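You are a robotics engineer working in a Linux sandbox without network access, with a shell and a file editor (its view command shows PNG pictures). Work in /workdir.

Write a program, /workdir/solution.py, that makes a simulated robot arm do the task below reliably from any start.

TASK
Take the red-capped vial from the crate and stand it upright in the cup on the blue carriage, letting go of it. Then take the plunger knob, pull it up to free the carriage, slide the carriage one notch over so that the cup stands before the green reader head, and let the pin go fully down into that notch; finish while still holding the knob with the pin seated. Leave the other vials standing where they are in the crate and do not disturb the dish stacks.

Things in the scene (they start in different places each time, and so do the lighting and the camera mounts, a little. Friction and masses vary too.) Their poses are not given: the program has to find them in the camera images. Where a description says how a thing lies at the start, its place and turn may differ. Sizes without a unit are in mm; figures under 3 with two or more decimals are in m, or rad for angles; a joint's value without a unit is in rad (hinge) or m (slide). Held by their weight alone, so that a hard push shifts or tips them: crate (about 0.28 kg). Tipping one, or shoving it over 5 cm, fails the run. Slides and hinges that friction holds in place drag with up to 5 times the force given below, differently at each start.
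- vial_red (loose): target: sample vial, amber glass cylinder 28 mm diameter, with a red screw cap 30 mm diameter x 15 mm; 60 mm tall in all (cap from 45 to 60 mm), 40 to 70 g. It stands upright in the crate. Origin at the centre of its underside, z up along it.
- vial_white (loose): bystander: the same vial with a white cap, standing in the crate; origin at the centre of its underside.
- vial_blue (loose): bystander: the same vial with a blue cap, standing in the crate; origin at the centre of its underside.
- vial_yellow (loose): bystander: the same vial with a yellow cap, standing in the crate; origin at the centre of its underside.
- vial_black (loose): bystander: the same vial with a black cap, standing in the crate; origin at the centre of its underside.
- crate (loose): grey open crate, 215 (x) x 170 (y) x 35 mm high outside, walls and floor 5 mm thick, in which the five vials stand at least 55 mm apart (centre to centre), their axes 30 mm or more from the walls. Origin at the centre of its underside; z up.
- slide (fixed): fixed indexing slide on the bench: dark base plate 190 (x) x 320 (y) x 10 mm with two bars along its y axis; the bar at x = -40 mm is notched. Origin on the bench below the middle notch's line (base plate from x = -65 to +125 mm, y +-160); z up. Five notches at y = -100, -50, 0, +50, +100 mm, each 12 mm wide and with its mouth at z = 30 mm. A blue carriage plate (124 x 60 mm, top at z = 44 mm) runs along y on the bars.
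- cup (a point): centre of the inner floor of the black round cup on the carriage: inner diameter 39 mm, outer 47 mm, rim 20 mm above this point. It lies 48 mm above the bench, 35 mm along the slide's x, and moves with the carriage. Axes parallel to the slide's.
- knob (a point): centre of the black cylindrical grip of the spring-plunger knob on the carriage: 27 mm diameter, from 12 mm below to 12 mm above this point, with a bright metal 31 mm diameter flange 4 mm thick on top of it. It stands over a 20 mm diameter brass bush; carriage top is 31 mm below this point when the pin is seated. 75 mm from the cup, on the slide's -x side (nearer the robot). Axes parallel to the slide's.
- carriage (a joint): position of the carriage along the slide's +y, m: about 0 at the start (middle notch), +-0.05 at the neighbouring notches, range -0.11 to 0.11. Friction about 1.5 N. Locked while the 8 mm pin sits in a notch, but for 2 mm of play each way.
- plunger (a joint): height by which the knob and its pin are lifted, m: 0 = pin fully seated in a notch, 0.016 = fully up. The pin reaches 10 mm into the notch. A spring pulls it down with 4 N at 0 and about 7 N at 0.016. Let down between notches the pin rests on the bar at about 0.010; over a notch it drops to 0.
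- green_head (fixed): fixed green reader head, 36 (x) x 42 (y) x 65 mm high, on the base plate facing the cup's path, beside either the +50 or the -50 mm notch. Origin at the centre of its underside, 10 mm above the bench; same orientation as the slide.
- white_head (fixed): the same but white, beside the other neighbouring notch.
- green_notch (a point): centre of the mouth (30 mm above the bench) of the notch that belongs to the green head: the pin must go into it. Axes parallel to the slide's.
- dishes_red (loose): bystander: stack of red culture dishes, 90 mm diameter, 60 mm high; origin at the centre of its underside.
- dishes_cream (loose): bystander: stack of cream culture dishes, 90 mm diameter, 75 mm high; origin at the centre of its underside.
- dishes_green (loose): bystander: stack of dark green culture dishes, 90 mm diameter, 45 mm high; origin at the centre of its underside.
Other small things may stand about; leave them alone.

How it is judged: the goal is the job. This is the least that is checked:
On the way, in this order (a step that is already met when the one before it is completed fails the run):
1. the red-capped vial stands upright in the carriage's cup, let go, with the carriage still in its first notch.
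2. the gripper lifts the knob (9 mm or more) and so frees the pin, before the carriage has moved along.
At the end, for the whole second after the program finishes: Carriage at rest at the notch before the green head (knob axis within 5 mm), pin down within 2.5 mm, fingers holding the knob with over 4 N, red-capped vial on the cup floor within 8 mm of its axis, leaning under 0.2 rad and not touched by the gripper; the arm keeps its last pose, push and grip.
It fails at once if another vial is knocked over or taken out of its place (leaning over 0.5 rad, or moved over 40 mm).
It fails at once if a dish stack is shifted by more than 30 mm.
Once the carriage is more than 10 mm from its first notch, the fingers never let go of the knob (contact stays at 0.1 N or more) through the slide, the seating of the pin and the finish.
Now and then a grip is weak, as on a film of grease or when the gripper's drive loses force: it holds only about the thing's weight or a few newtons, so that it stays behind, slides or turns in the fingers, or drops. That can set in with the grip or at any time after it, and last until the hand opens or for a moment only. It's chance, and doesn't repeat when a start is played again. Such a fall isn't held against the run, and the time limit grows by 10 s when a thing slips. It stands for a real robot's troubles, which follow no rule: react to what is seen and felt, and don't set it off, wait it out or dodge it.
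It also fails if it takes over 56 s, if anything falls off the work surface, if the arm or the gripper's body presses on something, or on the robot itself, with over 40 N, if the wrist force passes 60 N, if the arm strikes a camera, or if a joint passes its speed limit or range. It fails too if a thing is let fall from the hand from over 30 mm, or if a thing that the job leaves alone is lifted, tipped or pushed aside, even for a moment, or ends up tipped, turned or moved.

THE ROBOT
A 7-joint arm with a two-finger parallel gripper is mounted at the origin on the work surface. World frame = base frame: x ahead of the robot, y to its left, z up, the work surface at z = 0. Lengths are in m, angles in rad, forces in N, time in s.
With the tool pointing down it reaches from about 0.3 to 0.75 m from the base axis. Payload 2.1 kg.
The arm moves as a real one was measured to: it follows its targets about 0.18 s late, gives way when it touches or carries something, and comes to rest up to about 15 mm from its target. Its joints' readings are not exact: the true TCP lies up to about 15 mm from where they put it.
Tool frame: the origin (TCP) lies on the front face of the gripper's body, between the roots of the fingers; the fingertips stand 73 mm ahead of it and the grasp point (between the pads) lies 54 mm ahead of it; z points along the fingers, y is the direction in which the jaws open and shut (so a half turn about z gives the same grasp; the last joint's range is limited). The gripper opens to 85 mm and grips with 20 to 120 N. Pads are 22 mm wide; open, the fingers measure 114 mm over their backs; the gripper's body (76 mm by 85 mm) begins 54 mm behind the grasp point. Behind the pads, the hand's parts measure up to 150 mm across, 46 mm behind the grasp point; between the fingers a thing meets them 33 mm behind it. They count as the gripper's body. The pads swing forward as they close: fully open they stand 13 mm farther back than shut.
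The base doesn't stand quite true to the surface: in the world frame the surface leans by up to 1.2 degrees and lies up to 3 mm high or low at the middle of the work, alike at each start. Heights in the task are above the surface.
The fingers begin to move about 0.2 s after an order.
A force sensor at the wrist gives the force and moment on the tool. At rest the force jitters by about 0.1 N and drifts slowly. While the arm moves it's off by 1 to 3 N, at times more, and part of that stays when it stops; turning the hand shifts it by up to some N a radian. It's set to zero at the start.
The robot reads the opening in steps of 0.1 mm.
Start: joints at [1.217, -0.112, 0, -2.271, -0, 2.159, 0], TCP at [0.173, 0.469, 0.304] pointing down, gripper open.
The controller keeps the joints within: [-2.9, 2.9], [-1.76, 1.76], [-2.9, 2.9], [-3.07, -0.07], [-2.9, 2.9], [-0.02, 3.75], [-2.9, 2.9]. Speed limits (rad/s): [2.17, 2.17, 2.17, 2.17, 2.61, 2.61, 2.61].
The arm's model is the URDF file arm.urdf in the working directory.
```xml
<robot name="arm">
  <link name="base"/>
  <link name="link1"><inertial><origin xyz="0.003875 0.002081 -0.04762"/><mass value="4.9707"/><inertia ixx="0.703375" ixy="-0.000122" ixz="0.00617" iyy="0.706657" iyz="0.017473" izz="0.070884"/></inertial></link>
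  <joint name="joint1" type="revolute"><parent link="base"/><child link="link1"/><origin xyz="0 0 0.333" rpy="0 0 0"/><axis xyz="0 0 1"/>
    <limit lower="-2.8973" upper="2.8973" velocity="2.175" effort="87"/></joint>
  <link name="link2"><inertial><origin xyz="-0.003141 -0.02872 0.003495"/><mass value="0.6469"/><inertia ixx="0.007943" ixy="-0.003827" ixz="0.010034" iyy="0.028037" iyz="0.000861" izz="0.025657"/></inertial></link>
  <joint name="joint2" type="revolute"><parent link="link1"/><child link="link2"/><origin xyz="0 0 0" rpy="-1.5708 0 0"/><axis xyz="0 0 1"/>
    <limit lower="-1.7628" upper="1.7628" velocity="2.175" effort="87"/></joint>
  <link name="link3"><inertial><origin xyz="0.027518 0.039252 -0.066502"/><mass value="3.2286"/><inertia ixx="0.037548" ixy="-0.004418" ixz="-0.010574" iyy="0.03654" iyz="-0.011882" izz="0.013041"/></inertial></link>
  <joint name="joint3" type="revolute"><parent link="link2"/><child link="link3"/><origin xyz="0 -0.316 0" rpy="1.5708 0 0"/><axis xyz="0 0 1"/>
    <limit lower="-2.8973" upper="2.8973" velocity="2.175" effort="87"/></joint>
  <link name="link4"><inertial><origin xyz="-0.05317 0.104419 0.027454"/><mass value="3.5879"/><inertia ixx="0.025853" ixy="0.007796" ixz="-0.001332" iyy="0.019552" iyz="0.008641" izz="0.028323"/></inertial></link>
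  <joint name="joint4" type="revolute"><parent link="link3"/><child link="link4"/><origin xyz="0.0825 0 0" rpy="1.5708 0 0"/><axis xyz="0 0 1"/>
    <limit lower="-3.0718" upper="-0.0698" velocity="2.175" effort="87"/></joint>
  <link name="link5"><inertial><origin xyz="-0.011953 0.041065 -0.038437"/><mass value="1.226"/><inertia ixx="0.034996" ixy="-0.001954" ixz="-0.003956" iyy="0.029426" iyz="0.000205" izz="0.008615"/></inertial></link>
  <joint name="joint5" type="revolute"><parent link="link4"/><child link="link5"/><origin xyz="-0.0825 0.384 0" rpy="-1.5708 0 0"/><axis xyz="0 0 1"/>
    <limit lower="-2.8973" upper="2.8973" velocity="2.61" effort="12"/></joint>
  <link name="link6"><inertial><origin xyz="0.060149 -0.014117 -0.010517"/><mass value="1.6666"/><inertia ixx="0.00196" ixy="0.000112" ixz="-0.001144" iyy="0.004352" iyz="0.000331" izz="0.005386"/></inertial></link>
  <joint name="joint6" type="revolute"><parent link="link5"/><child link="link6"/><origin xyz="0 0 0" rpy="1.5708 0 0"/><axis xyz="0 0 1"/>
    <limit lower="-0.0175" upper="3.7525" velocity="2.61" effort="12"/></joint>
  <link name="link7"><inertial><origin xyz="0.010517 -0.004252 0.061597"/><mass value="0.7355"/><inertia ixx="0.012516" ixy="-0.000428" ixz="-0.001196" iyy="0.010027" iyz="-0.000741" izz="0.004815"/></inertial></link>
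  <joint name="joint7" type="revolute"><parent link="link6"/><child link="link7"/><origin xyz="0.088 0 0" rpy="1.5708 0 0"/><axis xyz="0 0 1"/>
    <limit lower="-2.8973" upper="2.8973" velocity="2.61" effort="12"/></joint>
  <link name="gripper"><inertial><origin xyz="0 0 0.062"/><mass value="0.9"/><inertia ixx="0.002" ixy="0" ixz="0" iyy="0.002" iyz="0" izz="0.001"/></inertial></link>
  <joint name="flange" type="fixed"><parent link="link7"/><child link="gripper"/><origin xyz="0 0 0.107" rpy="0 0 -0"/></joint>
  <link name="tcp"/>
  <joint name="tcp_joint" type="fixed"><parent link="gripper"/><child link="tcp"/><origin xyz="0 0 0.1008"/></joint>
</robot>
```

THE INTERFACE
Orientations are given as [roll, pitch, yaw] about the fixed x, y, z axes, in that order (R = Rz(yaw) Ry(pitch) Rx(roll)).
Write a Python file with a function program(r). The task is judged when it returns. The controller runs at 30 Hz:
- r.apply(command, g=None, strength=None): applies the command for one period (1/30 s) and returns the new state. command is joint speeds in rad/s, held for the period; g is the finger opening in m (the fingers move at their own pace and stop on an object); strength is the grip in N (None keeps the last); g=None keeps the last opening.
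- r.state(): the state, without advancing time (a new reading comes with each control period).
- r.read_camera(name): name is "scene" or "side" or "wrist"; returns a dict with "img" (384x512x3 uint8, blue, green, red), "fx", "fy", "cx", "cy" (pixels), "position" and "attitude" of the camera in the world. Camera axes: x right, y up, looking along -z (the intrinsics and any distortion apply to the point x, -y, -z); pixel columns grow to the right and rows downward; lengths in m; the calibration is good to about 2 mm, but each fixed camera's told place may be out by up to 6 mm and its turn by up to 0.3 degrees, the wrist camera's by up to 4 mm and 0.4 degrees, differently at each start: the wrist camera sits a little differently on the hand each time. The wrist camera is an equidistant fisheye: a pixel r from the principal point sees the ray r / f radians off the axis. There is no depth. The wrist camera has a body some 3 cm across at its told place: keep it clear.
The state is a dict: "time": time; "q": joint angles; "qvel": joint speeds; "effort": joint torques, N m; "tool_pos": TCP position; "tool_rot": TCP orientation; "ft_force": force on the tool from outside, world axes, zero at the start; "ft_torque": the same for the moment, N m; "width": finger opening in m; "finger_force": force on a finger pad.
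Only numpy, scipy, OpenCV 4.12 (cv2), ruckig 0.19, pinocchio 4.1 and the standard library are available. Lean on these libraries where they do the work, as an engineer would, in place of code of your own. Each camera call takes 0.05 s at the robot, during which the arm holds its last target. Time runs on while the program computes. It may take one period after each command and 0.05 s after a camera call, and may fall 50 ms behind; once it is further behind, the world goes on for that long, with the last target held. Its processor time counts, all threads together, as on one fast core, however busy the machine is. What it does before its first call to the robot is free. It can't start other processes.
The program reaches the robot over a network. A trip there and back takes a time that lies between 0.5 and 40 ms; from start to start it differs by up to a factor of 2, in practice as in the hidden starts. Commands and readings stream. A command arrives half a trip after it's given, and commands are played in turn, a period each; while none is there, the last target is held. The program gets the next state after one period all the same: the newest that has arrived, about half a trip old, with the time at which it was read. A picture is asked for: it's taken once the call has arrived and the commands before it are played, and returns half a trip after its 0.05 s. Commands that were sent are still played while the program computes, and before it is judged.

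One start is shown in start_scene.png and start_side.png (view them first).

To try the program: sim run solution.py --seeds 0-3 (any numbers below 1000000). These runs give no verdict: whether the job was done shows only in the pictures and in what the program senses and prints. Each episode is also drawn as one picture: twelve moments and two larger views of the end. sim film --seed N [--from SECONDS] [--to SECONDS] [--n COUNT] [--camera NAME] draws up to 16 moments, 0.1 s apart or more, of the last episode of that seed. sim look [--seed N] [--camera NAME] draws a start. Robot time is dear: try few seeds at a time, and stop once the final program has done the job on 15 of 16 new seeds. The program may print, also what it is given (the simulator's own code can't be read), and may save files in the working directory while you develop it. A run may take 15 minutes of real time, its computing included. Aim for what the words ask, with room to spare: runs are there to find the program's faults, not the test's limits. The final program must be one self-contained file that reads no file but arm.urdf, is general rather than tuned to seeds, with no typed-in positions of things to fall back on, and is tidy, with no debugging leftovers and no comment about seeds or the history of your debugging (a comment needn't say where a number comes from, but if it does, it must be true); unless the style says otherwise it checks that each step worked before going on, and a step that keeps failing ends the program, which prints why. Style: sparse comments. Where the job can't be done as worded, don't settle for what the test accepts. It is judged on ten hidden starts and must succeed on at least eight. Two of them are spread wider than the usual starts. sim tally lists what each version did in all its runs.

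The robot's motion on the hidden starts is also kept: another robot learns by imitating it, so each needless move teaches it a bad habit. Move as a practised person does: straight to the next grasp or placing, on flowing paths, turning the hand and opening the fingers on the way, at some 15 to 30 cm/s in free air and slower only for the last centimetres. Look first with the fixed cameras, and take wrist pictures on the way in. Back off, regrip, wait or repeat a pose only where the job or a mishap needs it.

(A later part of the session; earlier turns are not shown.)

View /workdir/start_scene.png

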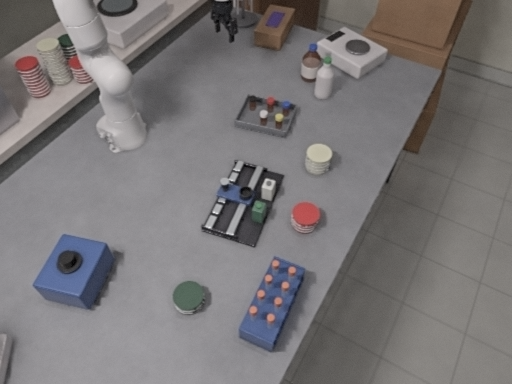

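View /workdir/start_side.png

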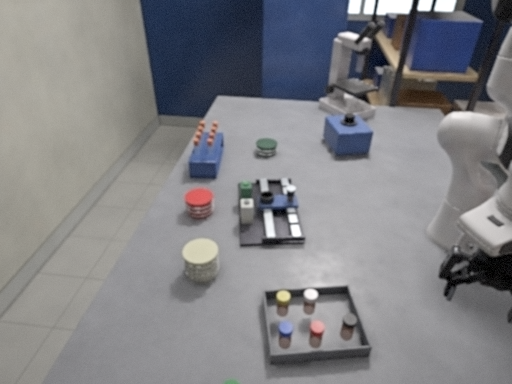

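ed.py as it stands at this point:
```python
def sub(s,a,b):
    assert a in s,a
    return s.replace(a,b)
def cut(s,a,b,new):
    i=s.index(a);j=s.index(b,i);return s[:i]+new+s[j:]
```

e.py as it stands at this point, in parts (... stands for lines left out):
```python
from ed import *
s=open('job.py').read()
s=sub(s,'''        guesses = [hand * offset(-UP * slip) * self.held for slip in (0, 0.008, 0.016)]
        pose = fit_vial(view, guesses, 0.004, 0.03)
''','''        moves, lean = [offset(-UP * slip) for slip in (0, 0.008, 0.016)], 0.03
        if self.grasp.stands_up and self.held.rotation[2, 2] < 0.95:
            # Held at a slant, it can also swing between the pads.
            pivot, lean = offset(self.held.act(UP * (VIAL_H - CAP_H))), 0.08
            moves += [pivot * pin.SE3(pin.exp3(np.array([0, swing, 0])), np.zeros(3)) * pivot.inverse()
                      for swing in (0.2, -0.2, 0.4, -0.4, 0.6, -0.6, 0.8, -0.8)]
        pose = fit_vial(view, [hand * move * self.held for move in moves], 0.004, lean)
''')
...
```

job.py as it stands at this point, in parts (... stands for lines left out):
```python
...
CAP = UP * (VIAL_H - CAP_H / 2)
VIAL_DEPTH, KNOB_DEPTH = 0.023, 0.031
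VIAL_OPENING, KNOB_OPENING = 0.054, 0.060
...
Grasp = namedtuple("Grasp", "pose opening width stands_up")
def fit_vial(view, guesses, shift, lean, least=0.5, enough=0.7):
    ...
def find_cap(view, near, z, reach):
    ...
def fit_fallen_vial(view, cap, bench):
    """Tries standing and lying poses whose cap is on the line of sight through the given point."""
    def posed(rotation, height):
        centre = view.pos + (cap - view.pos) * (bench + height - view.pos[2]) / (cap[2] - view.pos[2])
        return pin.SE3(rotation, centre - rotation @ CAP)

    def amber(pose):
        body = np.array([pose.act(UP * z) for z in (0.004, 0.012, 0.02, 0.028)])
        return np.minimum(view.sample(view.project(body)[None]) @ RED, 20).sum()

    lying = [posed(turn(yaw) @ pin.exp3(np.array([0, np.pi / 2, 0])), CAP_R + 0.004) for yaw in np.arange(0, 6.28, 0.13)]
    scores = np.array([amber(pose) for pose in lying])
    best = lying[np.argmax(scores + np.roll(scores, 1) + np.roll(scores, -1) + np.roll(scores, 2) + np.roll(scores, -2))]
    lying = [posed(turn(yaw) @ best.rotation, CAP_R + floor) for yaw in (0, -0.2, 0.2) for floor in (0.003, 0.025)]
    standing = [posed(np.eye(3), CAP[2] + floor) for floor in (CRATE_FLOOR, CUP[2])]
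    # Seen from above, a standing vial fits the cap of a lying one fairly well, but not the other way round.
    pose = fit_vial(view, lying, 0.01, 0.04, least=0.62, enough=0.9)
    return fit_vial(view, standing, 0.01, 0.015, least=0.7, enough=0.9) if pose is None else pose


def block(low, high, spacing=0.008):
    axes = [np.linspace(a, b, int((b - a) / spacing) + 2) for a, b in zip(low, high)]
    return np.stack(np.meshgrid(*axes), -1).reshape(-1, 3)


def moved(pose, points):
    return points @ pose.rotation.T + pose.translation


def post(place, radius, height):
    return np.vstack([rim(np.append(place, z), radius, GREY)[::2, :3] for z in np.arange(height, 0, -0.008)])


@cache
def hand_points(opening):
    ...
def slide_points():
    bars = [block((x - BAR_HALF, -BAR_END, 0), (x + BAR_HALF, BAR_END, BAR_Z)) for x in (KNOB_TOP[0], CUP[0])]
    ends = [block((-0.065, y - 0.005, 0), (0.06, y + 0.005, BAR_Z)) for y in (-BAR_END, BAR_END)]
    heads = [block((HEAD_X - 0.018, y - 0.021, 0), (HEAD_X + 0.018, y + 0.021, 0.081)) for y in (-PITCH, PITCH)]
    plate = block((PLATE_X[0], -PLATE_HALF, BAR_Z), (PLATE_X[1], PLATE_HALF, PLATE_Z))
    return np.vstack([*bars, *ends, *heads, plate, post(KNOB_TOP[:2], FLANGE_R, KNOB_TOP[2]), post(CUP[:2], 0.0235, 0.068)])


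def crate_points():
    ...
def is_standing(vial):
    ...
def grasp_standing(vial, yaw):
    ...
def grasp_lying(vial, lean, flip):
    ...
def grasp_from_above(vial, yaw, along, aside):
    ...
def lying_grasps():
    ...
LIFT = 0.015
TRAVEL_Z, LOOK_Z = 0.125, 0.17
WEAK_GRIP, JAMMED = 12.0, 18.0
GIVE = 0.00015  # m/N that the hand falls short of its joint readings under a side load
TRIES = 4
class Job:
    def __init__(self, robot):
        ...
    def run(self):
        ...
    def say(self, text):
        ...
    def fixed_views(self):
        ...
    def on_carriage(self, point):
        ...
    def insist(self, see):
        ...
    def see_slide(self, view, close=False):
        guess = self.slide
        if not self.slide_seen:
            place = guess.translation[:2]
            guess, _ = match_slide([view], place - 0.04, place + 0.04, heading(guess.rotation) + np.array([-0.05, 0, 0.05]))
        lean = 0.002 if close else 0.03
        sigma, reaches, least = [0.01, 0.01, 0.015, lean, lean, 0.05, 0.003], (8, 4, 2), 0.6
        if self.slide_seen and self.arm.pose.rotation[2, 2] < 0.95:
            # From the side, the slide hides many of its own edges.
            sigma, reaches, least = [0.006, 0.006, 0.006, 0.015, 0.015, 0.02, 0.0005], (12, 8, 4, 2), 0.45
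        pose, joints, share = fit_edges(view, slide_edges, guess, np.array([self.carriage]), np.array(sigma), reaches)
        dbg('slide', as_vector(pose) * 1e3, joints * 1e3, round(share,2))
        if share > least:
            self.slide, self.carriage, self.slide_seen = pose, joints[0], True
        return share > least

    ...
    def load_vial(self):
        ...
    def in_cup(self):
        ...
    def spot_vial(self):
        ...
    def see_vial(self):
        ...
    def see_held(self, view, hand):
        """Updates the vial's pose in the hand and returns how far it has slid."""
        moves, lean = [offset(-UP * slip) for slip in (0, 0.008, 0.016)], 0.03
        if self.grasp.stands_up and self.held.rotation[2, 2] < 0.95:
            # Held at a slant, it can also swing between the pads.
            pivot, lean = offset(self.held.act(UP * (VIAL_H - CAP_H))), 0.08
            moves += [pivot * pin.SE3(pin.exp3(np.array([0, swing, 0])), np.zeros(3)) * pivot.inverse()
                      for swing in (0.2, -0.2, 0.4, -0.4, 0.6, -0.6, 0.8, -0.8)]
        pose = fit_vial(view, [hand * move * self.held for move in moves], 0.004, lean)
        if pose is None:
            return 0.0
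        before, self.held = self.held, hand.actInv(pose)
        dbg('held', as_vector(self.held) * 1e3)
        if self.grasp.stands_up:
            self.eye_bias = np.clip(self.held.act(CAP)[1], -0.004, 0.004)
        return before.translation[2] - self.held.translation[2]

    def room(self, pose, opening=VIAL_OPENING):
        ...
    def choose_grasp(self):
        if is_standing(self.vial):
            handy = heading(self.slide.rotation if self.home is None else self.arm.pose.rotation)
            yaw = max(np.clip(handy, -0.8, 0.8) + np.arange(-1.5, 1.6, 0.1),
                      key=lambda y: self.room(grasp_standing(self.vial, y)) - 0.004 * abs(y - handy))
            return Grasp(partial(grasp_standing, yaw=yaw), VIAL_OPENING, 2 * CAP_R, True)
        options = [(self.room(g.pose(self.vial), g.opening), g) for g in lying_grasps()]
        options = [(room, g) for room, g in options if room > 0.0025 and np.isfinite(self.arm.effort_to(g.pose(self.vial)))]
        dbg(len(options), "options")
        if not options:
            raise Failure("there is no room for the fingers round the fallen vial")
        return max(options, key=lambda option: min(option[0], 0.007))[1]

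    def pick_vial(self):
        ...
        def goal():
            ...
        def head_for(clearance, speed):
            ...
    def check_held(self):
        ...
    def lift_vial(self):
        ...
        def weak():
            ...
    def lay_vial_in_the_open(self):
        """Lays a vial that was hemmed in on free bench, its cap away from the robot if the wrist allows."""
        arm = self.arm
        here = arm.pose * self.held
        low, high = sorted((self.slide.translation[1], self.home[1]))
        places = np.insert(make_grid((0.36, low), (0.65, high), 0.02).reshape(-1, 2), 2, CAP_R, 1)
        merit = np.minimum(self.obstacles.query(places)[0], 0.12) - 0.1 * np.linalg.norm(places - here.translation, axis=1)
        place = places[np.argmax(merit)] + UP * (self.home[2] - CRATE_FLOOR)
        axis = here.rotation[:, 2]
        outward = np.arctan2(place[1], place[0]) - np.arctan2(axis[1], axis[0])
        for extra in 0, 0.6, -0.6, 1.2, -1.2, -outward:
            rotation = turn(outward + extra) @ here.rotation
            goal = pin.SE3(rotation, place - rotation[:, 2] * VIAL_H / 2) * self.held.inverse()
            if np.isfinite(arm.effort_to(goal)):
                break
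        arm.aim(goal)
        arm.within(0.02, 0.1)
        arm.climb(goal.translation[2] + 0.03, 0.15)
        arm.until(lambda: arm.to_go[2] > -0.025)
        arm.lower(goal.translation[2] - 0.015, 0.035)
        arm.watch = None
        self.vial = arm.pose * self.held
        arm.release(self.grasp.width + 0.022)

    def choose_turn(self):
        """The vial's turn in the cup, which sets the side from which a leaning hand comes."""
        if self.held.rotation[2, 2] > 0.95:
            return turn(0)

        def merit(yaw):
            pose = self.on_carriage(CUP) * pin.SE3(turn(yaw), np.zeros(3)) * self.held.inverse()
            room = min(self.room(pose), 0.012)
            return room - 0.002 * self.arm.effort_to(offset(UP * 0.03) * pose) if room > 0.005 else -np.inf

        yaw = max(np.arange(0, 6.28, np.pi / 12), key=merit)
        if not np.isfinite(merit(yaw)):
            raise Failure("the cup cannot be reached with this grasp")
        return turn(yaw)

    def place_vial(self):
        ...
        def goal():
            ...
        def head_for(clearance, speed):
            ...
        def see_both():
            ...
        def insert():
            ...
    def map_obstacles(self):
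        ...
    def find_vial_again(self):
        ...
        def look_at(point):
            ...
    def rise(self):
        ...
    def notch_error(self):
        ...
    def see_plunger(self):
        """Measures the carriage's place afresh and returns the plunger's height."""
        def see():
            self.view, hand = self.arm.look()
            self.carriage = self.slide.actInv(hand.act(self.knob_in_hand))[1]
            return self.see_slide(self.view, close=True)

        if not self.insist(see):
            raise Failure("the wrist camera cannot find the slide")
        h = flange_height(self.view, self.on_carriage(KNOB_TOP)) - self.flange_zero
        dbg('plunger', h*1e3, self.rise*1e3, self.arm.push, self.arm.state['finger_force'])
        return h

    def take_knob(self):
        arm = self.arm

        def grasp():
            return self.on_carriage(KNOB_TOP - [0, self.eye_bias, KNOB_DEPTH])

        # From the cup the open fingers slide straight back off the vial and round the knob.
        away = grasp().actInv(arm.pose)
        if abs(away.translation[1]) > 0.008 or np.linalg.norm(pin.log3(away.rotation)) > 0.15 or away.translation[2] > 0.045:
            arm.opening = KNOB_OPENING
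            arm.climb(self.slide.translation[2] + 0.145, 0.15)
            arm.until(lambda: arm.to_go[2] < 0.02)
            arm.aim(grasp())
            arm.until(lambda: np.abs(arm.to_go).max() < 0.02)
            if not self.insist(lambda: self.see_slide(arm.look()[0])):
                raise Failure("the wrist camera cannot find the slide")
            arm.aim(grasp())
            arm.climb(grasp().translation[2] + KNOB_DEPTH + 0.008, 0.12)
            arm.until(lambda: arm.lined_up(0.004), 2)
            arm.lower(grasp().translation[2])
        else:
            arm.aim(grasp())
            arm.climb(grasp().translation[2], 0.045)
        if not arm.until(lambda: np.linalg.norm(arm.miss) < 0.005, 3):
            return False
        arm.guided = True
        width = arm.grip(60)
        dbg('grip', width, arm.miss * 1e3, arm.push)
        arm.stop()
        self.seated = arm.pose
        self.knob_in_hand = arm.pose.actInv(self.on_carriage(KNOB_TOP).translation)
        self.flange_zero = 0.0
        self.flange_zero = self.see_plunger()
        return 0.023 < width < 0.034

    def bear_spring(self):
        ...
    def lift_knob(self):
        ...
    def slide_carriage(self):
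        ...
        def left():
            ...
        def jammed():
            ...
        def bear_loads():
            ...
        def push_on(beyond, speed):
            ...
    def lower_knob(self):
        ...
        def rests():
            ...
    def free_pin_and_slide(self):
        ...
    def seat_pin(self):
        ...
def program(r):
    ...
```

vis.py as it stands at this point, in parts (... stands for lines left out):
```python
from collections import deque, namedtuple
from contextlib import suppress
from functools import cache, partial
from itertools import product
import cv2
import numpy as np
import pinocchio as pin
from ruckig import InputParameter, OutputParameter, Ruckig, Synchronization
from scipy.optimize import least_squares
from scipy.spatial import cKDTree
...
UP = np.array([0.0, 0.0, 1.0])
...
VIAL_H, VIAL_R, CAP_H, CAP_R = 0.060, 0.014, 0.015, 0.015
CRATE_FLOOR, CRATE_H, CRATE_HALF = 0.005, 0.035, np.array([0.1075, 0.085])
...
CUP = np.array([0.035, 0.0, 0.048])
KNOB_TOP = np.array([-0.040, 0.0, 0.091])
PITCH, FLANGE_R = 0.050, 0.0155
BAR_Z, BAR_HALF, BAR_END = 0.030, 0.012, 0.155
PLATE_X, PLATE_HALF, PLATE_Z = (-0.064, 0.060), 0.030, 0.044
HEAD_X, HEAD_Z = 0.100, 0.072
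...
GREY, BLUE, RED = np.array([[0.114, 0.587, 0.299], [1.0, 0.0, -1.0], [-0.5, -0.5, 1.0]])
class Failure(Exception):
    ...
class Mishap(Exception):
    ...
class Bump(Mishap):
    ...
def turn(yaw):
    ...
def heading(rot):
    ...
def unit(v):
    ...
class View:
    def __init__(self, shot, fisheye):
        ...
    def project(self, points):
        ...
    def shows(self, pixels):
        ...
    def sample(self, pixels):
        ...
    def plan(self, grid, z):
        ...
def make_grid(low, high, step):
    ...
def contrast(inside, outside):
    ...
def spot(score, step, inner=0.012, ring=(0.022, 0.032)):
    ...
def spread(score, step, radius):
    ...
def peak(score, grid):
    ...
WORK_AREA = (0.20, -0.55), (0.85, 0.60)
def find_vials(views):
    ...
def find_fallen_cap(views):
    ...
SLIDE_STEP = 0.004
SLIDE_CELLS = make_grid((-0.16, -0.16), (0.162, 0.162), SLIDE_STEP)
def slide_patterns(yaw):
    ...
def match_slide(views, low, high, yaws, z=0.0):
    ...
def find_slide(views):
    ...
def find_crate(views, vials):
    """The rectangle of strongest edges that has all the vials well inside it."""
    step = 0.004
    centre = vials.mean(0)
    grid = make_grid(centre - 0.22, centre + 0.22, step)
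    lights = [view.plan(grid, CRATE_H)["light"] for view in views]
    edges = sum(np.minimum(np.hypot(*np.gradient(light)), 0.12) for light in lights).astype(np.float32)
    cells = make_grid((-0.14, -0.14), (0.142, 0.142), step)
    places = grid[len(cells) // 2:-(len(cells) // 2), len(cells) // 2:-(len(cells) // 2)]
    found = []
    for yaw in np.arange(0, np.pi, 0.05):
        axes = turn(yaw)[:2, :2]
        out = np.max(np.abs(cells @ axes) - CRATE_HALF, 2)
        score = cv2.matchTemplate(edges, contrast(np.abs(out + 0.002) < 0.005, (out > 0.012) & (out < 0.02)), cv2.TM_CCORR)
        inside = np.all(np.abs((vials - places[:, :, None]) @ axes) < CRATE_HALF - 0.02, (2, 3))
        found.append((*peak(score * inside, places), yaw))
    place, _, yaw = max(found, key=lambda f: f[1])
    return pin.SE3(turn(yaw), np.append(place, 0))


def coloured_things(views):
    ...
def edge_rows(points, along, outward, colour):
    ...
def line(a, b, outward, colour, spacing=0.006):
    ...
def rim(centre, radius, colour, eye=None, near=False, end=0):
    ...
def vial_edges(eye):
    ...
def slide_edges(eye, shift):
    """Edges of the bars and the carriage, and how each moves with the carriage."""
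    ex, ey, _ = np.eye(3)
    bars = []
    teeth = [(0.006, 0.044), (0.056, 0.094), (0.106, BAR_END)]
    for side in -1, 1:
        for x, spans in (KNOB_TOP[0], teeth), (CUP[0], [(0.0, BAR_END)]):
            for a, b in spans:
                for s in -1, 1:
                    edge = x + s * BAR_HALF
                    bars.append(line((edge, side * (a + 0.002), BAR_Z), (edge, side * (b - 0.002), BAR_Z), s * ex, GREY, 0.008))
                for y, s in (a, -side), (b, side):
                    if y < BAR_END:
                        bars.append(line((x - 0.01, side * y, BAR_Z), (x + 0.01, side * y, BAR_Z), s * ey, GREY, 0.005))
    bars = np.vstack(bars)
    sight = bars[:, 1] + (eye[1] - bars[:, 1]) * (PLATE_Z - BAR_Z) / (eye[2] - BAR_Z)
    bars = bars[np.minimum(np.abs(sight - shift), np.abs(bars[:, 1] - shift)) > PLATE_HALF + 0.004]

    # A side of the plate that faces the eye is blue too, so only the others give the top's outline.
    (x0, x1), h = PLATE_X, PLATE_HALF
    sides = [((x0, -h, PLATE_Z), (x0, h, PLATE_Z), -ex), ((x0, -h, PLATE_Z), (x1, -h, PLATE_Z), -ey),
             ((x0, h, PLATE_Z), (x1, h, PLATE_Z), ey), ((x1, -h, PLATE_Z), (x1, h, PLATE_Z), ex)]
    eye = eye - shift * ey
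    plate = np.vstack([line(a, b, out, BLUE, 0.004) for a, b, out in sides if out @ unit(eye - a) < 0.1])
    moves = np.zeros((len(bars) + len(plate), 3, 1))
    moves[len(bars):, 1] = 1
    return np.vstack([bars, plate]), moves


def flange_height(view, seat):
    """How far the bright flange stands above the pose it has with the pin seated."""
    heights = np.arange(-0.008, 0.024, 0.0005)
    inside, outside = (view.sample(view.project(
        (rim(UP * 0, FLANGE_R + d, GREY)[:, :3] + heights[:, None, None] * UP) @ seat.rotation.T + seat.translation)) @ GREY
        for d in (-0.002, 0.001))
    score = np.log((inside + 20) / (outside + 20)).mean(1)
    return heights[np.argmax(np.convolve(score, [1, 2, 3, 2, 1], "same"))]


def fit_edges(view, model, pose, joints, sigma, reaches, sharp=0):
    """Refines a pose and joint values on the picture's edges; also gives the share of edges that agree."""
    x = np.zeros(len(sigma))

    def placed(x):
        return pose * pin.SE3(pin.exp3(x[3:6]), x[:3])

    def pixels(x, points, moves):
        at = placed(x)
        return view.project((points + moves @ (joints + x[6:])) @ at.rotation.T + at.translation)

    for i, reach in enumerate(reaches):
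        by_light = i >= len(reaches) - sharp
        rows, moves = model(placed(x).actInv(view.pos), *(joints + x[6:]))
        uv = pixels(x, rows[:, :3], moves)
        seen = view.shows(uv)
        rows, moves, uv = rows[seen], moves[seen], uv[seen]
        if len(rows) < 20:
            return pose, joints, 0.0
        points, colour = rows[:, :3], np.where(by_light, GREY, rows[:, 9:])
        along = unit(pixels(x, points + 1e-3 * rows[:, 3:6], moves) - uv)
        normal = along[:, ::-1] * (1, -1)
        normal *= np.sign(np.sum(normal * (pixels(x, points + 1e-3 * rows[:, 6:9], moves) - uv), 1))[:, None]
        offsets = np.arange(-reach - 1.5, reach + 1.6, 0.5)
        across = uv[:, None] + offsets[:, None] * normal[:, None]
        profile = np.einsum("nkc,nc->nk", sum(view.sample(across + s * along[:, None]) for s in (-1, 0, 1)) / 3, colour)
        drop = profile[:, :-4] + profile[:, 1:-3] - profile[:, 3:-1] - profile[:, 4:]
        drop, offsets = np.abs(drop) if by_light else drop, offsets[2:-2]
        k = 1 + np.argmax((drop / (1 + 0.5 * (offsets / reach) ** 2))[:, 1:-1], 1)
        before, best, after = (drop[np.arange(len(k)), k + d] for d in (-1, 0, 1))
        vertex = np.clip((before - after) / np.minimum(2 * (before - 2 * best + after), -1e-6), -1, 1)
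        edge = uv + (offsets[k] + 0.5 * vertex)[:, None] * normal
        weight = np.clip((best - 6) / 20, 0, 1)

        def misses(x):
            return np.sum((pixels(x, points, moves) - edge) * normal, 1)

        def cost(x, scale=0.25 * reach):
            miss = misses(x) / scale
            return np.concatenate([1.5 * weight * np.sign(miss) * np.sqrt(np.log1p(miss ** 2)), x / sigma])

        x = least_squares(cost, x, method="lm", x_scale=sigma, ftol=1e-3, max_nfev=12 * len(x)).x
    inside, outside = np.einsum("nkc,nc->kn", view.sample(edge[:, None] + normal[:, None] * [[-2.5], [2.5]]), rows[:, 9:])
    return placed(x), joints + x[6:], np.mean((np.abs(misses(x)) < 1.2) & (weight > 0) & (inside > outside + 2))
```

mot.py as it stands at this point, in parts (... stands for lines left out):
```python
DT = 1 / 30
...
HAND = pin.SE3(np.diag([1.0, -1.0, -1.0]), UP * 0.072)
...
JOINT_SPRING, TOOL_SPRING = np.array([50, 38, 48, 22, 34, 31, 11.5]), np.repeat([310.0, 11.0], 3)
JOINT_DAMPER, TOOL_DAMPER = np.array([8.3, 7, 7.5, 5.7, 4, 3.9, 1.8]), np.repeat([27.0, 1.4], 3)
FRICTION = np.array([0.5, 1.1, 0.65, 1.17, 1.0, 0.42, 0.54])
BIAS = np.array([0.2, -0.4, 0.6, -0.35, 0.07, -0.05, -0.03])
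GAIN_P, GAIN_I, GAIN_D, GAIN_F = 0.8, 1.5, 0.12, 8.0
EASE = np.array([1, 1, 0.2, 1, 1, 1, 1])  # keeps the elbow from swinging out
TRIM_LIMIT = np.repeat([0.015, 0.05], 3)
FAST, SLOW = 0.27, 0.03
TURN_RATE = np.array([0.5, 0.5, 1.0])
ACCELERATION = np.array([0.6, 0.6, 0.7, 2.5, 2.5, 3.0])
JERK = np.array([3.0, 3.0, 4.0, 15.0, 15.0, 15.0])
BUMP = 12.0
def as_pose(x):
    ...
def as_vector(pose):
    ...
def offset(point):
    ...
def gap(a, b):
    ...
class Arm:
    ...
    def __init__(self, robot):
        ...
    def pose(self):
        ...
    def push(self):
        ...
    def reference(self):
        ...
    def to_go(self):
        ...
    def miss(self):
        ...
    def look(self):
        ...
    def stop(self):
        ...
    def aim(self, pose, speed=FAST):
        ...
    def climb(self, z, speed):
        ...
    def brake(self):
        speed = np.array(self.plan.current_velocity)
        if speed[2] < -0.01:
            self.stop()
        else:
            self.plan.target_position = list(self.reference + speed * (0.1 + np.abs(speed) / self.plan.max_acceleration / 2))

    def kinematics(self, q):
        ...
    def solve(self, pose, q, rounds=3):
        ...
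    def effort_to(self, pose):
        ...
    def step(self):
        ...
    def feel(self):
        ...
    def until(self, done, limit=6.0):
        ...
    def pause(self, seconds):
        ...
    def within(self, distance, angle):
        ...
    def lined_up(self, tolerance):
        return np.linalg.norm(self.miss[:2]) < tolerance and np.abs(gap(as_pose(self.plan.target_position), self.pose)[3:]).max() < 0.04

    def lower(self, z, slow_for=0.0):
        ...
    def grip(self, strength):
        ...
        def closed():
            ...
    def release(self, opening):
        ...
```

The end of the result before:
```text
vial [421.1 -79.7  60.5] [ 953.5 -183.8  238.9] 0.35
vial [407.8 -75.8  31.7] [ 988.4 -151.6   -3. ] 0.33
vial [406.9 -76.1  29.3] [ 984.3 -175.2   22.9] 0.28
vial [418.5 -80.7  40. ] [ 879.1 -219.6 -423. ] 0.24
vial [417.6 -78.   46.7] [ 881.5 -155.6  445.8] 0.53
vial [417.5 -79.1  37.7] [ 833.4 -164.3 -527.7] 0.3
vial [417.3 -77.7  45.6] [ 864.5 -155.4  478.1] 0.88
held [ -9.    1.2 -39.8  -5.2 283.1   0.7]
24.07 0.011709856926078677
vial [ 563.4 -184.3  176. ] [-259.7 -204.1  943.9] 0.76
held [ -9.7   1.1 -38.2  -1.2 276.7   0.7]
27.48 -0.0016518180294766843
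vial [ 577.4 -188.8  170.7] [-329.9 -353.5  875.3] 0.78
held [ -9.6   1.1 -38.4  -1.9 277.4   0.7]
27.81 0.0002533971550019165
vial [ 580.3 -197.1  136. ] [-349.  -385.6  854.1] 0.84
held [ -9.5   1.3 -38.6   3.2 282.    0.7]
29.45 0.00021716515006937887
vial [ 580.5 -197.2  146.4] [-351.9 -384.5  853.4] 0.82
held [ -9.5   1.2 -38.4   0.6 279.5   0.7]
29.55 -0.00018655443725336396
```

```bash
cd /workdir; cat > e.py <<'EOF'
from ed import *
s=open('job.py').read()
s=sub(s,"if self.grasp.stands_up and self.held.rotation[2, 2] < 0.95:","if self.grasp.stands_up and not is_standing(self.vial):")
s=sub(s,"        if self.held.rotation[2, 2] > 0.95:\n","        if is_standing(self.vial):\n")
s=sub(s,"return before.translation[2] - self.held.translation[2]","return before.act(CAP)[2] - self.held.act(CAP)[2]")
open('job.py','w').write(s)
EOF
python e.py; . ./mk.sh; mk 35 60; sim run devdrop.py --seeds 11,12 2>&1 | cut -c1-150 | tail -150
```

```text
seed 11: ran (28.96 s, 0.3 s of it while the program computed)
  peaks (forces smoothed over 0.04 s; joint_speed as a share of its limit): {'wrist_N': 15.05, 'joint_speed': 0.7}
  printed:
       2.72 vial [426.  151.2  49.3] [-14.5   4.4 999.9] 0.94
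       4.02 grip 0.028665 [-0.8  1.  -0.9]
       4.02 held [ -1.4   0.4 -37.8  -0.3   2.2  -0. ]
       4.48 vial [424.7 156.5  81.6] [-19.6   3.3 999.8] 0.99
       4.48 held [ -3.8   2.7 -35.1   2.1  -2.6  -0. ]
       5.38 FORCED DROP [446.8  14.1 151.1]
      5.9 s  the vial slipped out of the fingers
       6.95 cap [ 0.4 -0.   0. ]
       8.15 cap [ 0.4 -0.   0. ]
       8.48 cap [ 0.4 -0.   0. ]
       8.48 vial [445.9 -10.6   8. ] [-780.9  620.7  -70.2] 0.8
       8.48 vial [445.8 -10.6   7.9] [-781.4  620.   -71.2] 0.8
       8.48 vial [445.9 -10.6   7.9] [-779.9  621.7  -73. ] 0.81
       8.48 vial [445.9 -10.6   8.1] [-779.8  621.9  -71.5] 0.81
       8.48 vial [445.9 -10.6   7.8] [-782.1  619.2  -70. ] 0.8
       8.48 vial [445.8 -10.6   7.9] [-782.   619.3  -70.1] 0.8
       8.48 slide [ 436.3 -229.8    6.3  -10.7  -17.8 -266.1] [1.8] 0.84
      8.5 s  vial found lying
       8.48 14 options
       12.13 vial [437.3  -8.7   8.3] [-789.2  612.6  -43.4] 0.96
       14.91 grip 0.028455 [-1.5 -2.3  0.6]
       14.91 held [-29.1   1.9 -28.7  14.4 813.3  15.6]
       15.38 vial [436.2  -9.8  43.7] [-817.5  575.9   10.3] 0.88
       15.38 held [-30.6   0.5 -27.4 -31.3 765.2  16.2]
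       18.61 slide [ 420.2 -232.5    2.9  -16.9   -9.  -273.5] [0.4] 0.85
       19.04 vial [ 458.1 -239.3  159.7] [  2.   36.2 999.3] 0.77
       19.04 held [-30.9   0.5 -26.8 -29.2 760.7  16.4]
       19.04 slide [ 418.8 -231.9    2.4  -22.7  -10.9 -271.4] [0.4] 0.72
       20.31 touch [-1.3  0.5  1.1]
       20.71 slide [ 419.5 -230.3    3.1  -29.7   -8.8 -264.7] [0.4] 0.62
       20.71 vial [ 452.6 -235.9  101.5] [  4.5  35.2 999.4] 0.76
     20.7 s  vial stands in the cup
       23.11 slide [ 429.2 -230.2    3.9  -21.3   -4.5 -271.8] [0.3] 0.92
       24.98 grip 0.02835 [ 0.1  0.1 -1.4] [-2.1  0.8  5.4]
       25.01 slide [ 429.9 -228.3    4.2  -20.2   -4.6 -265.1] [-2.] 0.96
       25.01 plunger -1.4999999999999944 0.0005130736697343127 [-1.8  0.9  5. ] 58.86268615722656
       25.62 slide [ 429.9 -228.6    4.4  -20.    -4.9 -265.2] [-2.5] 0.98
       25.62 plunger 13.00000000000001 13.448963346487385 [ 0.1 -1.7 -6.4] 59.47312116622925
       26.72 slide [ 431.6 -228.5    4.3  -20.8   -5.2 -265.7] [49.4] 1.0
       26.72 plunger 14.000000000000012 14.855028231664742 [ 0.8 -3.7 -7.1] 59.545506834983826
       27.58 slide [ 431.6 -228.1    4.1  -21.7   -5.4 -265.8] [49.5] 1.0
       27.58 plunger 0.0 0.34601495439512986 [-3.6  0.6  8.8] 60.44887661933899
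     27.6 s  pin seated, carriage +49.5 mm from the middle notch, knob held with 60 N
    log 8024
seed 12: ran (38.05 s, 0.26 s of it while the program computed)
  peaks (forces smoothed over 0.04 s; joint_speed as a share of its limit): {'wrist_N': 12.8, 'joint_speed': 0.7}
  printed:
       2.70 vial [533.2 140.9  57. ] [-14.1  20.2 999.7] 0.89
       4.07 grip 0.028455 [-1.   1.4 -1.2]
       4.07 held [ -1.6   0.9 -38.2   0.9   2.   -0. ]
       4.53 vial [531.5 144.5  86. ] [ -7.7  18.3 999.8] 0.86
       4.53 held [ -3.    1.3 -38.4  -3.    7.   -0. ]
       5.80 FORCED DROP [575.  -92.8 154.4]
       5.97 slide [ 554.2 -187.7    9.9  -31.   -18.8 -177.4] [2.2] 0.92
      6.4 s  the vial slipped out of the fingers
       7.43 cap [ 0.6 -0.1  0. ]
       8.37 cap [ 0.6 -0.1  0. ]
       8.70 cap [ 0.6 -0.1  0. ]
       8.70 vial [579.4 -76.5  31. ] [ 83.6 996.5   3.6] 0.91
       8.70 slide [ 554.1 -188.6   10.1  -24.     8.4 -179.5] [2.] 0.86
      8.7 s  vial found lying
       8.70 6 options
       9.52 vial [578.5 -75.   32.3] [ 78.3 996.9   3.3] 0.89
       12.16 grip 0.058695000000000004 [-0.9  1.7 -1.9]
       12.16 held [  -5.1  -28.6    1.3  581.1 1566.8 2153. ]
       12.62 vial [579.9 -71.6  60.6] [ 76.9 996.9 -15.4] 0.88
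       12.62 held [   -5.    -28.8     1.5  3019.2  1553.5 -1694.1]
       18.76 cap [ 0.4 -0.1  0. ]
       19.09 cap [ 0.4 -0.1  0. ]
       19.09 vial [416.8 -77.   13.9] [ 982.6 -184.3  -21.9] 0.96
       19.09 slide [ 556.2 -183.     9.2  -35.1  -16.7 -182. ] [2.3] 0.96
     19.1 s  vial found lying
       19.09 15 options
       21.27 vial [414.8 -79.5  14.6] [ 984.3 -176.1  -12.5] 0.74
       24.07 grip 0.028455 [-1.7 -0.4  1.1]
       24.07 held [-32.4  -0.  -26.2  -1.8 786.7  -1.1]
       24.53 vial [416.9 -77.8  52. ] [ 982.6 -183.5   27.7] 0.86
       24.53 held [-34.2   1.5 -24.2   7.5 752.1  -1.2]
       27.73 slide [ 549.5 -189.9    4.4  -28.3  -11.3 -178.6] [0.7] 0.73
       28.10 vial [ 580.9 -187.8  166.8] [ 29.4  59.3 997.8] 0.76
       28.10 held [-34.5   1.6 -24.3   8.1 757.7  -1.1]
       28.10 slide [ 548.  -189.7    2.3  -25.4   -3.2 -178.7] [0.4] 0.71
       29.54 touch [-1.5  0.7  0.7]
       29.94 slide [ 548.  -188.1    2.1  -30.7   -9.  -178.2] [0.6] 0.66
       29.94 vial [ 582.9 -190.9  100.8] [  1.6  39.5 999.2] 0.76
     29.9 s  vial stands in the cup
       32.14 slide [ 551.9 -186.1    7.2  -27.3   -5.2 -177. ] [1.4] 0.95
       34.04 grip 0.02835 [-0.4 -1.1 -1.6] [-1.9  2.7  4.9]
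       34.08 slide [ 552.3 -183.8    7.9  -28.2   -5.2 -174.6] [0.3] 0.91
       34.08 plunger -1.4999999999999944 -0.0007496778181022597 [-1.9  3.1  4.4] 59.07416224479675
       34.67 slide [ 552.3 -184.1    8.   -28.3   -5.5 -175. ] [-0.] 1.0
       34.67 plunger 13.00000000000001 13.367651819852579 [ 0.3 -0.8 -6.8] 59.477434158325195
       35.77 slide [ 551.  -184.8    7.2  -29.2   -5.3 -174.6] [-49.2] 0.92
       35.77 plunger 15.500000000000014 15.252671813574523 [ 2.   5.4 -8. ] 60.42150557041168
       36.67 slide [ 550.9 -183.9    6.9  -29.    -5.3 -173.9] [-49.7] 0.93
       36.67 plunger 0.0 -0.8348646787078379 [-2.6  0.6  6.9] 61.280561685562134
     36.7 s  pin seated, carriage -49.7 mm from the middle notch, knob held with 61 N
    log 9970
seed 11 drawn, picture: /workdir/pics/film_46_11.png
seed 12 drawn, picture: /workdir/pics/film_46_12.png
2 run
```

```bash
cd /workdir; python - <<'EOF'
import pickle,numpy as np
np.set_printoptions(precision=2,suppress=True,linewidth=200)
for t in ('8024','9970'):
    L=pickle.load(open(f'data/r_{t}.pkl','rb'))['log']
    for s in L[::3]:
        if np.max(np.abs(s['qvel'])/np.array([2.17]*4+[2.61]*3))>.58: print(t,round(s['time'],2),np.array(s['q']),np.array(s['qvel']),(s['exp']-s['hand'])*1e3)
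EOF
```

View /workdir/pics/film_46_12.png

```text
8024 16.18 [ 0.23 -0.17 -0.18 -2.74 -1.47  2.62 -1.02] [-0.13 -0.23 -0.05  0.13  1.63  0.01 -1.44] [-2.73 -0.34 -0.61  1.88  1.77 -0.86]
8024 16.27 [ 0.23 -0.19 -0.19 -2.72 -1.3   2.61 -1.17] [-0.07 -0.21 -0.06  0.19  1.76 -0.14 -1.51] [-0.04 -2.25  1.68  1.79  4.42 -0.02]
8024 22.18 [-0.29 -0.11 -0.32 -2.56  0.61  2.51 -1.76] [ 0.13 -0.39  0.11 -0.51 -0.71  0.72  1.65] [-2.37 -0.28  0.56  1.56 -4.48 -2.48]
8024 22.27 [-0.28 -0.14 -0.31 -2.61  0.53  2.58 -1.59] [ 0.07 -0.3   0.14 -0.39 -0.87  0.6   1.75] [-1.22 -0.99  0.89 -3.36 -1.15 -7.16]
8024 22.38 [-0.28 -0.17 -0.29 -2.64  0.44  2.63 -1.41] [-0.   -0.21  0.14 -0.24 -1.    0.35  1.8 ] [ -2.26  -0.12   0.04   1.48   6.12 -18.98]
8024 22.48 [-0.28 -0.19 -0.28 -2.66  0.33  2.65 -1.23] [-0.02 -0.13  0.12 -0.12 -1.06  0.06  1.83] [ -3.41  -0.59  -0.4    1.81  14.33 -34.34]
8024 22.57 [-0.29 -0.2  -0.26 -2.67  0.23  2.65 -1.05] [-0.08 -0.06  0.15 -0.04 -1.05 -0.02  1.84] [ -4.38  -1.13  -0.25   0.57  20.78 -48.61]
8024 22.68 [-0.3  -0.2  -0.25 -2.67  0.13  2.63 -0.86] [-0.1  -0.04  0.16  0.01 -0.97 -0.24  1.84] [ -4.95  -0.84   0.21   1.93  26.39 -57.21]
8024 22.77 [-0.3  -0.2  -0.23 -2.66  0.04  2.59 -0.68] [-0.07 -0.01  0.15  0.15 -0.82 -0.56  1.83] [ -2.82  -2.29   1.64  -3.31  22.89 -56.21]
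8024 22.88 [-0.31 -0.2  -0.22 -2.64 -0.03  2.53 -0.5 ] [-0.02  0.05  0.13  0.33 -0.58 -0.78  1.83] [ -1.06  -3.73   0.25  -8.2   12.82 -39.35]
9970 31.18 [-0.15  0.14 -0.24 -2.3   0.88  2.6  -1.67] [ 0.28 -0.24 -0.01 -0.32 -0.84  0.57  1.52] [-2.47 -0.5  -0.54 -0.62  1.27  2.55]
9970 31.27 [-0.13  0.12 -0.24 -2.33  0.78  2.65 -1.51] [ 0.22 -0.19 -0.04 -0.27 -1.13  0.45  1.72] [-2.77 -1.04 -0.88  1.    1.72 -0.84]
9970 31.38 [-0.11  0.1  -0.25 -2.35  0.66  2.68 -1.33] [ 0.15 -0.15 -0.07 -0.2  -1.21  0.19  1.78] [-2.2   0.05 -0.84  0.57  3.46 -2.65]
9970 31.48 [-0.1   0.09 -0.26 -2.37  0.54  2.69 -1.15] [ 0.12 -0.11 -0.07 -0.11 -1.28  0.01  1.79] [-1.51  0.52 -0.53 -3.22  6.91 -6.61]
9970 31.57 [-0.09  0.08 -0.26 -2.37  0.41  2.69 -0.97] [ 0.1  -0.07 -0.06 -0.02 -1.3  -0.06  1.82] [ -2.71   1.33  -1.15   1.46  12.32 -14.9 ]
9970 31.68 [-0.08  0.07 -0.27 -2.37  0.28  2.67 -0.79] [ 0.08 -0.05 -0.05  0.04 -1.22 -0.41  1.83] [ -2.75   0.58  -0.74   2.7   13.68 -18.2 ]
9970 31.77 [-0.07  0.07 -0.27 -2.36  0.17  2.61 -0.61] [ 0.07  0.   -0.03  0.23 -0.99 -0.68  1.71] [ 0.23 -1.52  0.77 -5.05  0.09 -9.98]
```

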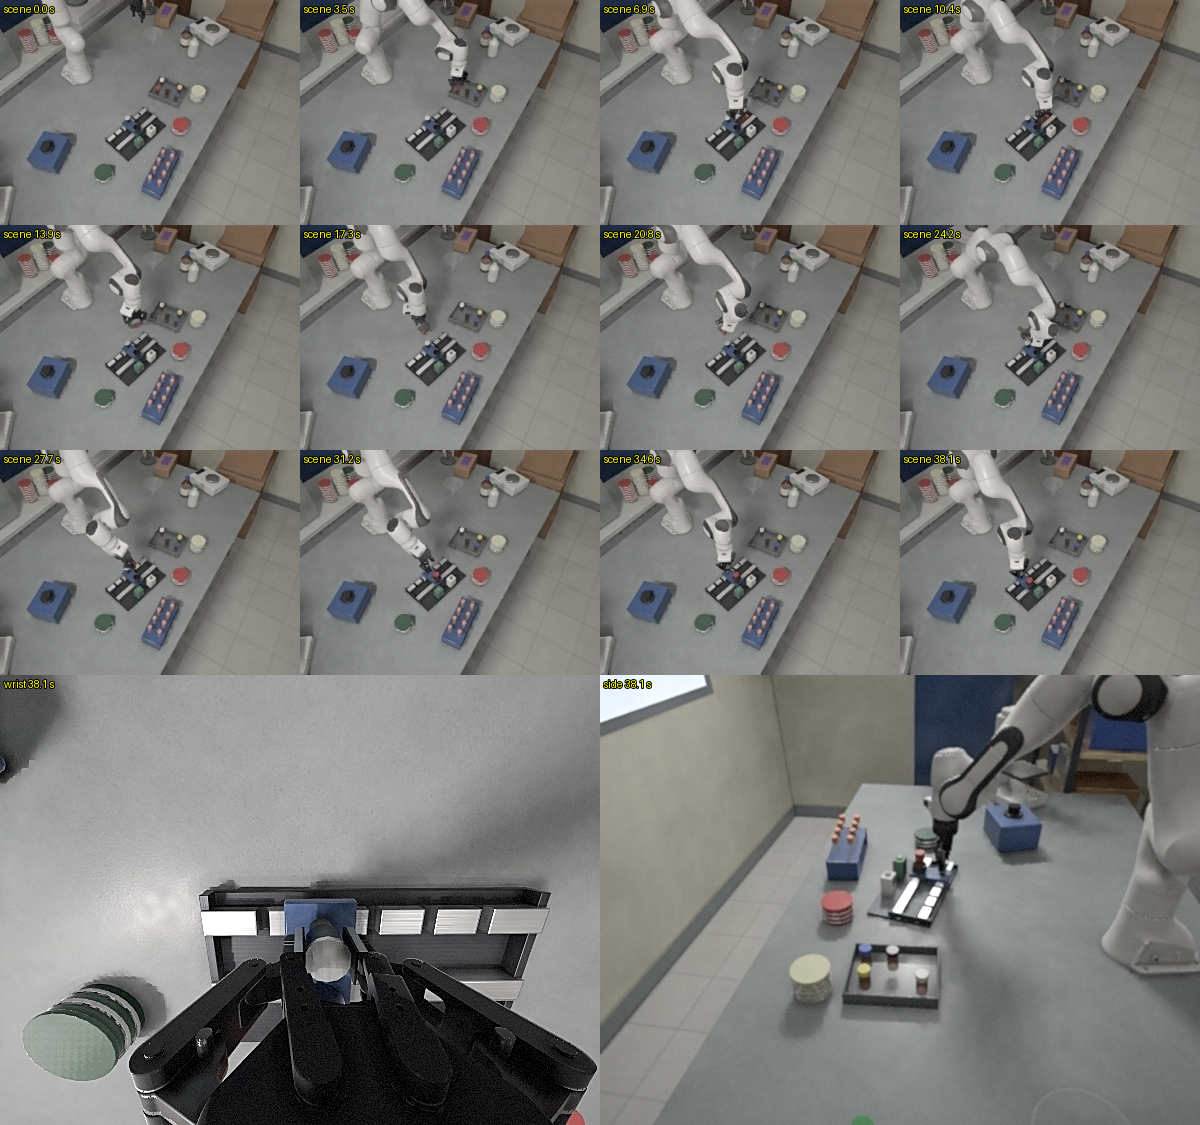

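```bash
cd /workdir; cat > build.py <<'EOF'
import re,ast
from ed import *
s='''"""Stands the red-capped vial in the carriage's cup, then indexes the carriage to the green reader head.

The fixed cameras give rough poses; edge models fitted to wrist pictures refine them on the way in.
"""
'''+open('vis.py').read()+open('mot.py').read()+open('job.py').read()
s=re.sub(r'(?m)^ *dbg\(.*\)\n','',s)
s=sub(s,'''        h = flange_height(self.view, self.on_carriage(KNOB_TOP)) - self.flange_zero
        return h
''','''        return flange_height(self.view, self.on_carriage(KNOB_TOP)) - self.flange_zero
''')
open('solution.py','w').write(s)
t=ast.parse(s)
names=[n.id for n in ast.walk(t) if isinstance(n,ast.Name) and isinstance(n.ctx,ast.Load)]+[n.attr for n in ast.walk(t) if isinstance(n,ast.Attribute) and isinstance(n.ctx,ast.Load)]
defs=[n.name for n in ast.walk(t) if isinstance(n,(ast.FunctionDef,ast.ClassDef))]+[n.id for n in ast.walk(t) if isinstance(n,ast.Name) and isinstance(n.ctx,ast.Store)]+[n.attr for n in ast.walk(t) if isinstance(n,ast.Attribute) and isinstance(n.ctx,ast.Store)]+[(a.asname or a.name) for n in ast.walk(t) if isinstance(n,(ast.Import,ast.ImportFrom)) for a in n.names]
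print('unused',set(defs)-set(names)); print(len(s.splitlines()), max(map(len,s.splitlines())))
EOF
python build.py; grep -n "dbg\|seed\|#" solution.py; awk 'length>120{print FILENAME":"NR": "length}' solution.py; grep -n -B4 -A1 "^# -----" solution.py | cat -A | cut -c1-60 | head -60
```

```text
unused {'current_acceleration', 'max_velocity', '__init__', '_', 'program', 'synchronization', 'max_jerk'}
1264 136
21:# Vial, in its own frame.
24:# Slide, in its own frame.
32:# Weights on (blue, green, red).
60:# ---------------------------------------------------------------- pictures
149:    # Each camera is re-centred on the red cap, which takes out its calibration error.
253:# ---------------------------------------------------------------- edge models
254:# An edge point is a row: place, direction along the edge, outward direction, colour that is stronger inside.
310:    # A side of the plate that faces the eye is blue too, so only the others give the top's outline.
377:# ---------------------------------------------------------------- arm
380:# The "hand" frame lies midway between the fingertips, z up the fingers towards the wrist.
382:# The servo's springs, dampers and friction, fitted to logged joint torques.
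388:EASE = np.array([1, 1, 0.2, 1, 1, 1, 1])  # keeps the elbow from swinging out
423:        # Axes are timed one by one: stretched to a common time, an axis can swing out past its goal.
523:        # A picture holds the target for two periods: the reference skips one before it and one after.
594:                self.pressed = -3  # an expected touch gets a moment to ease
615:# ---------------------------------------------------------------- the vial's pose and the room round it
620:# A grasp gives the hand's pose from the vial's; with some the vial can be stood up, with others only moved.
668:    # Seen from above, a standing vial fits the cap of a lying one fairly well, but not the other way round.
741:# ---------------------------------------------------------------- the job
746:GIVE = 0.00015  # m/N that the hand falls short of its joint readings under a side load
794:            # From the side, the slide hides many of its own edges.
801:    # The vial.
854:            # Held at a slant, it can also swing between the pads.
923:            # The fingertips feel for the surface, then leave room to swing forward.
1107:    # The knob.
1134:        # From the cup the open fingers slide straight back off the vial and round the knob.
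solution.py:232: 123
solution.py:302: 128
solution.py:325: 124
solution.py:373: 122
solution.py:496: 125
solution.py:582: 136
solution.py:663: 121
solution.py:665: 121
solution.py:701: 124
solution.py:790: 124
solution.py:877: 124
solution.py:963: 123
solution.py:1136: 125
56-def unit(v):$
57-    return v / np.maximum(np.linalg.norm(v, axis=-1, keep
58-$
59-$
60:# -------------------------------------------------------
61-$
--$
249-        points += [np.insert(grid[solid], 2, height, 1) 
250-    return np.vstack(points)$
251-$
252-$
253:# ------------------------------------------------------
254-# An edge point is a row: place, direction along the edg
--$
373-    inside, outside = np.einsum("nkc,nc->kn", view.sampl
374-    return placed(x), joints + x[6:], np.mean((np.abs(mi
375-$
376-$
377:# ------------------------------------------------------
378-$
--$
611-        self.opening = opening$
612-        return self.until(lambda: self.state["width"] > 
613-$
614-$
615:# ------------------------------------------------------
616-$
--$
737-    for aside, yaw in product((0, -0.005, 0.005), (-np.p
738-        yield Grasp(partial(grasp_from_above, yaw=yaw, a
739-$
740-$
741:# ------------------------------------------------------
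742-$
```

```bash
cd /workdir; cat > e.py <<'EOF'
from ed import *
s=open('vis.py').read()
s=sub(s,'''        score = cv2.matchTemplate(edges, contrast(np.abs(out + 0.002) < 0.005, (out > 0.012) & (out < 0.02)), cv2.TM_CCORR)
''','''        outline = contrast(np.abs(out + 0.002) < 0.005, (out > 0.012) & (out < 0.02))
        score = cv2.matchTemplate(edges, outline, cv2.TM_CCORR)
''')
s=sub(s,'''                    edge = x + s * BAR_HALF
                    bars.append(line((edge, side * (a + 0.002), BAR_Z), (edge, side * (b - 0.002), BAR_Z), s * ex, GREY, 0.008))
''','''                    ends = [(x + s * BAR_HALF, side * y, BAR_Z) for y in (a + 0.002, b - 0.002)]
                    bars.append(line(*ends, s * ex, GREY, 0.008))
''')
s=sub(s,'''    inside, outside = (view.sample(view.project(
        (rim(UP * 0, FLANGE_R + d, GREY)[:, :3] + heights[:, None, None] * UP) @ seat.rotation.T + seat.translation)) @ GREY
        for d in (-0.002, 0.001))
''','''    rings = (rim(UP * 0, FLANGE_R + d, GREY)[:, :3] + heights[:, None, None] * UP for d in (-0.002, 0.001))
    inside, outside = (view.sample(view.project(moved(seat, ring))) @ GREY for ring in rings)
''')
s=sub(s,'''    inside, outside = np.einsum("nkc,nc->kn", view.sample(edge[:, None] + normal[:, None] * [[-2.5], [2.5]]), rows[:, 9:])
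''','''    beside = view.sample(edge[:, None] + normal[:, None] * [[-2.5], [2.5]])
    inside, outside = np.einsum("nkc,nc->kn", beside, rows[:, 9:])
''')
s=sub(s,'''        at = placed(x)
        return view.project((points + moves @ (joints + x[6:])) @ at.rotation.T + at.translation)
''','''        return view.project(moved(placed(x), points + moves @ (joints + x[6:])))
''')
mv='''def moved(pose, points):
    return points @ pose.rotation.T + pose.translation


'''
s=sub(s,'def unit(v):',mv+'def unit(v):')
open('vis.py','w').write(s)
s=open('mot.py').read()
s=sub(s,'''            self.plan.target_position = list(self.reference + speed * (0.1 + np.abs(speed) / self.plan.max_acceleration / 2))
''','''            run_out = speed * (0.1 + np.abs(speed) / self.plan.max_acceleration / 2)
            self.plan.target_position = list(self.reference + run_out)
''')
s=sub(s,'''        return np.linalg.norm(self.miss[:2]) < tolerance and np.abs(gap(as_pose(self.plan.target_position), self.pose)[3:]).max() < 0.04
''','''        left = gap(as_pose(self.plan.target_position), self.pose)
        return np.linalg.norm(left[:2]) < tolerance and np.abs(left[3:]).max() < 0.04
''')
open('mot.py','w').write(s)
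s=open('job.py').read()
s=sub(s,mv,'')
s=sub(s,'''    lying = [posed(turn(yaw) @ pin.exp3(np.array([0, np.pi / 2, 0])), CAP_R + 0.004) for yaw in np.arange(0, 6.28, 0.13)]
''','''    tipped = pin.exp3(np.array([0, np.pi / 2, 0]))
    lying = [posed(turn(yaw) @ tipped, CAP_R + 0.004) for yaw in np.arange(0, 6.28, 0.13)]
''')
s=sub(s,"scores + np.roll(scores, 1) + np.roll(scores, -1) + np.roll(scores, 2) + np.roll(scores, -2)","sum(np.roll(scores, k) for k in range(-2, 3))")
s=sub(s,'''    return np.vstack([*bars, *ends, *heads, plate, post(KNOB_TOP[:2], FLANGE_R, KNOB_TOP[2]), post(CUP[:2], 0.0235, 0.068)])
''','''    knob, cup = post(KNOB_TOP[:2], FLANGE_R, KNOB_TOP[2]), post(CUP[:2], 0.0235, 0.068)
    return np.vstack([*bars, *ends, *heads, plate, knob, cup])
''')
s=sub(s,'''            place = guess.translation[:2]
            guess, _ = match_slide([view], place - 0.04, place + 0.04, heading(guess.rotation) + np.array([-0.05, 0, 0.05]))
''','''            place, yaws = guess.translation[:2], heading(guess.rotation) + np.array([-0.05, 0, 0.05])
            guess, _ = match_slide([view], place - 0.04, place + 0.04, yaws)
''')
s=sub(s,'''        options = [(room, g) for room, g in options if room > 0.0025 and np.isfinite(self.arm.effort_to(g.pose(self.vial)))]
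''','''        options = [(room, g) for room, g in options
                   if room > 0.0025 and np.isfinite(self.arm.effort_to(g.pose(self.vial)))]
''')
s=sub(s,'''        merit = np.minimum(self.obstacles.query(places)[0], 0.12) - 0.1 * np.linalg.norm(places - here.translation, axis=1)
''','''        room = np.minimum(self.obstacles.query(places)[0], 0.12)
        merit = room - 0.1 * np.linalg.norm(places - here.translation, axis=1)
''')
s=sub(s,'''        if abs(away.translation[1]) > 0.008 or np.linalg.norm(pin.log3(away.rotation)) > 0.15 or away.translation[2] > 0.045:
''','''        _, aside, above = away.translation
        if abs(aside) > 0.008 or above > 0.045 or np.linalg.norm(pin.log3(away.rotation)) > 0.15:
''')
open('job.py','w').write(s)
EOF
python e.py; python build.py; sim run solution.py --seeds 100-103 2>&1 | cut -c1-170
```

```text
unused {'max_jerk', '__init__', '_', 'max_velocity', 'program', 'current_acceleration', 'synchronization'}
1271 120
seed 100: ran (13.86 s, 0.09 s of it while the program computed)
  peaks (forces smoothed over 0.04 s; joint_speed as a share of its limit): {'wrist_N': 9.57, 'joint_speed': 0.27}
  printed:
      8.5 s  vial stands in the cup
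     12.5 s  pin seated, carriage +49.4 mm from the middle notch, knob held with 60 N
seed 101: ran (14.46 s, 0.1 s of it while the program computed)
  peaks (forces smoothed over 0.04 s; joint_speed as a share of its limit): {'wrist_N': 11.95, 'joint_speed': 0.28}
  printed:
      8.7 s  vial stands in the cup
     13.1 s  pin seated, carriage -50.5 mm from the middle notch, knob held with 60 N
seed 102: ran (15.08 s, 0.12 s of it while the program computed)
  peaks (forces smoothed over 0.04 s; joint_speed as a share of its limit): {'wrist_N': 10.93, 'joint_speed': 0.38}
  printed:
      9.6 s  vial stands in the cup
     13.7 s  pin seated, carriage -48.8 mm from the middle notch, knob held with 60 N
seed 103: ran (14.48 s, 0.12 s of it while the program computed)
  peaks (forces smoothed over 0.04 s; joint_speed as a share of its limit): {'wrist_N': 11.68, 'joint_speed': 0.23}
  printed:
      9.0 s  vial stands in the cup
     13.1 s  pin seated, carriage +49.0 mm from the middle notch, knob held with 60 N
seed 100 drawn, picture: /workdir/pics/film_50_100.png
seed 101 drawn, picture: /workdir/pics/film_50_101.png
seed 102 drawn, picture: /workdir/pics/film_50_102.png
seed 103 drawn, picture: /workdir/pics/film_50_103.png
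4 run
```

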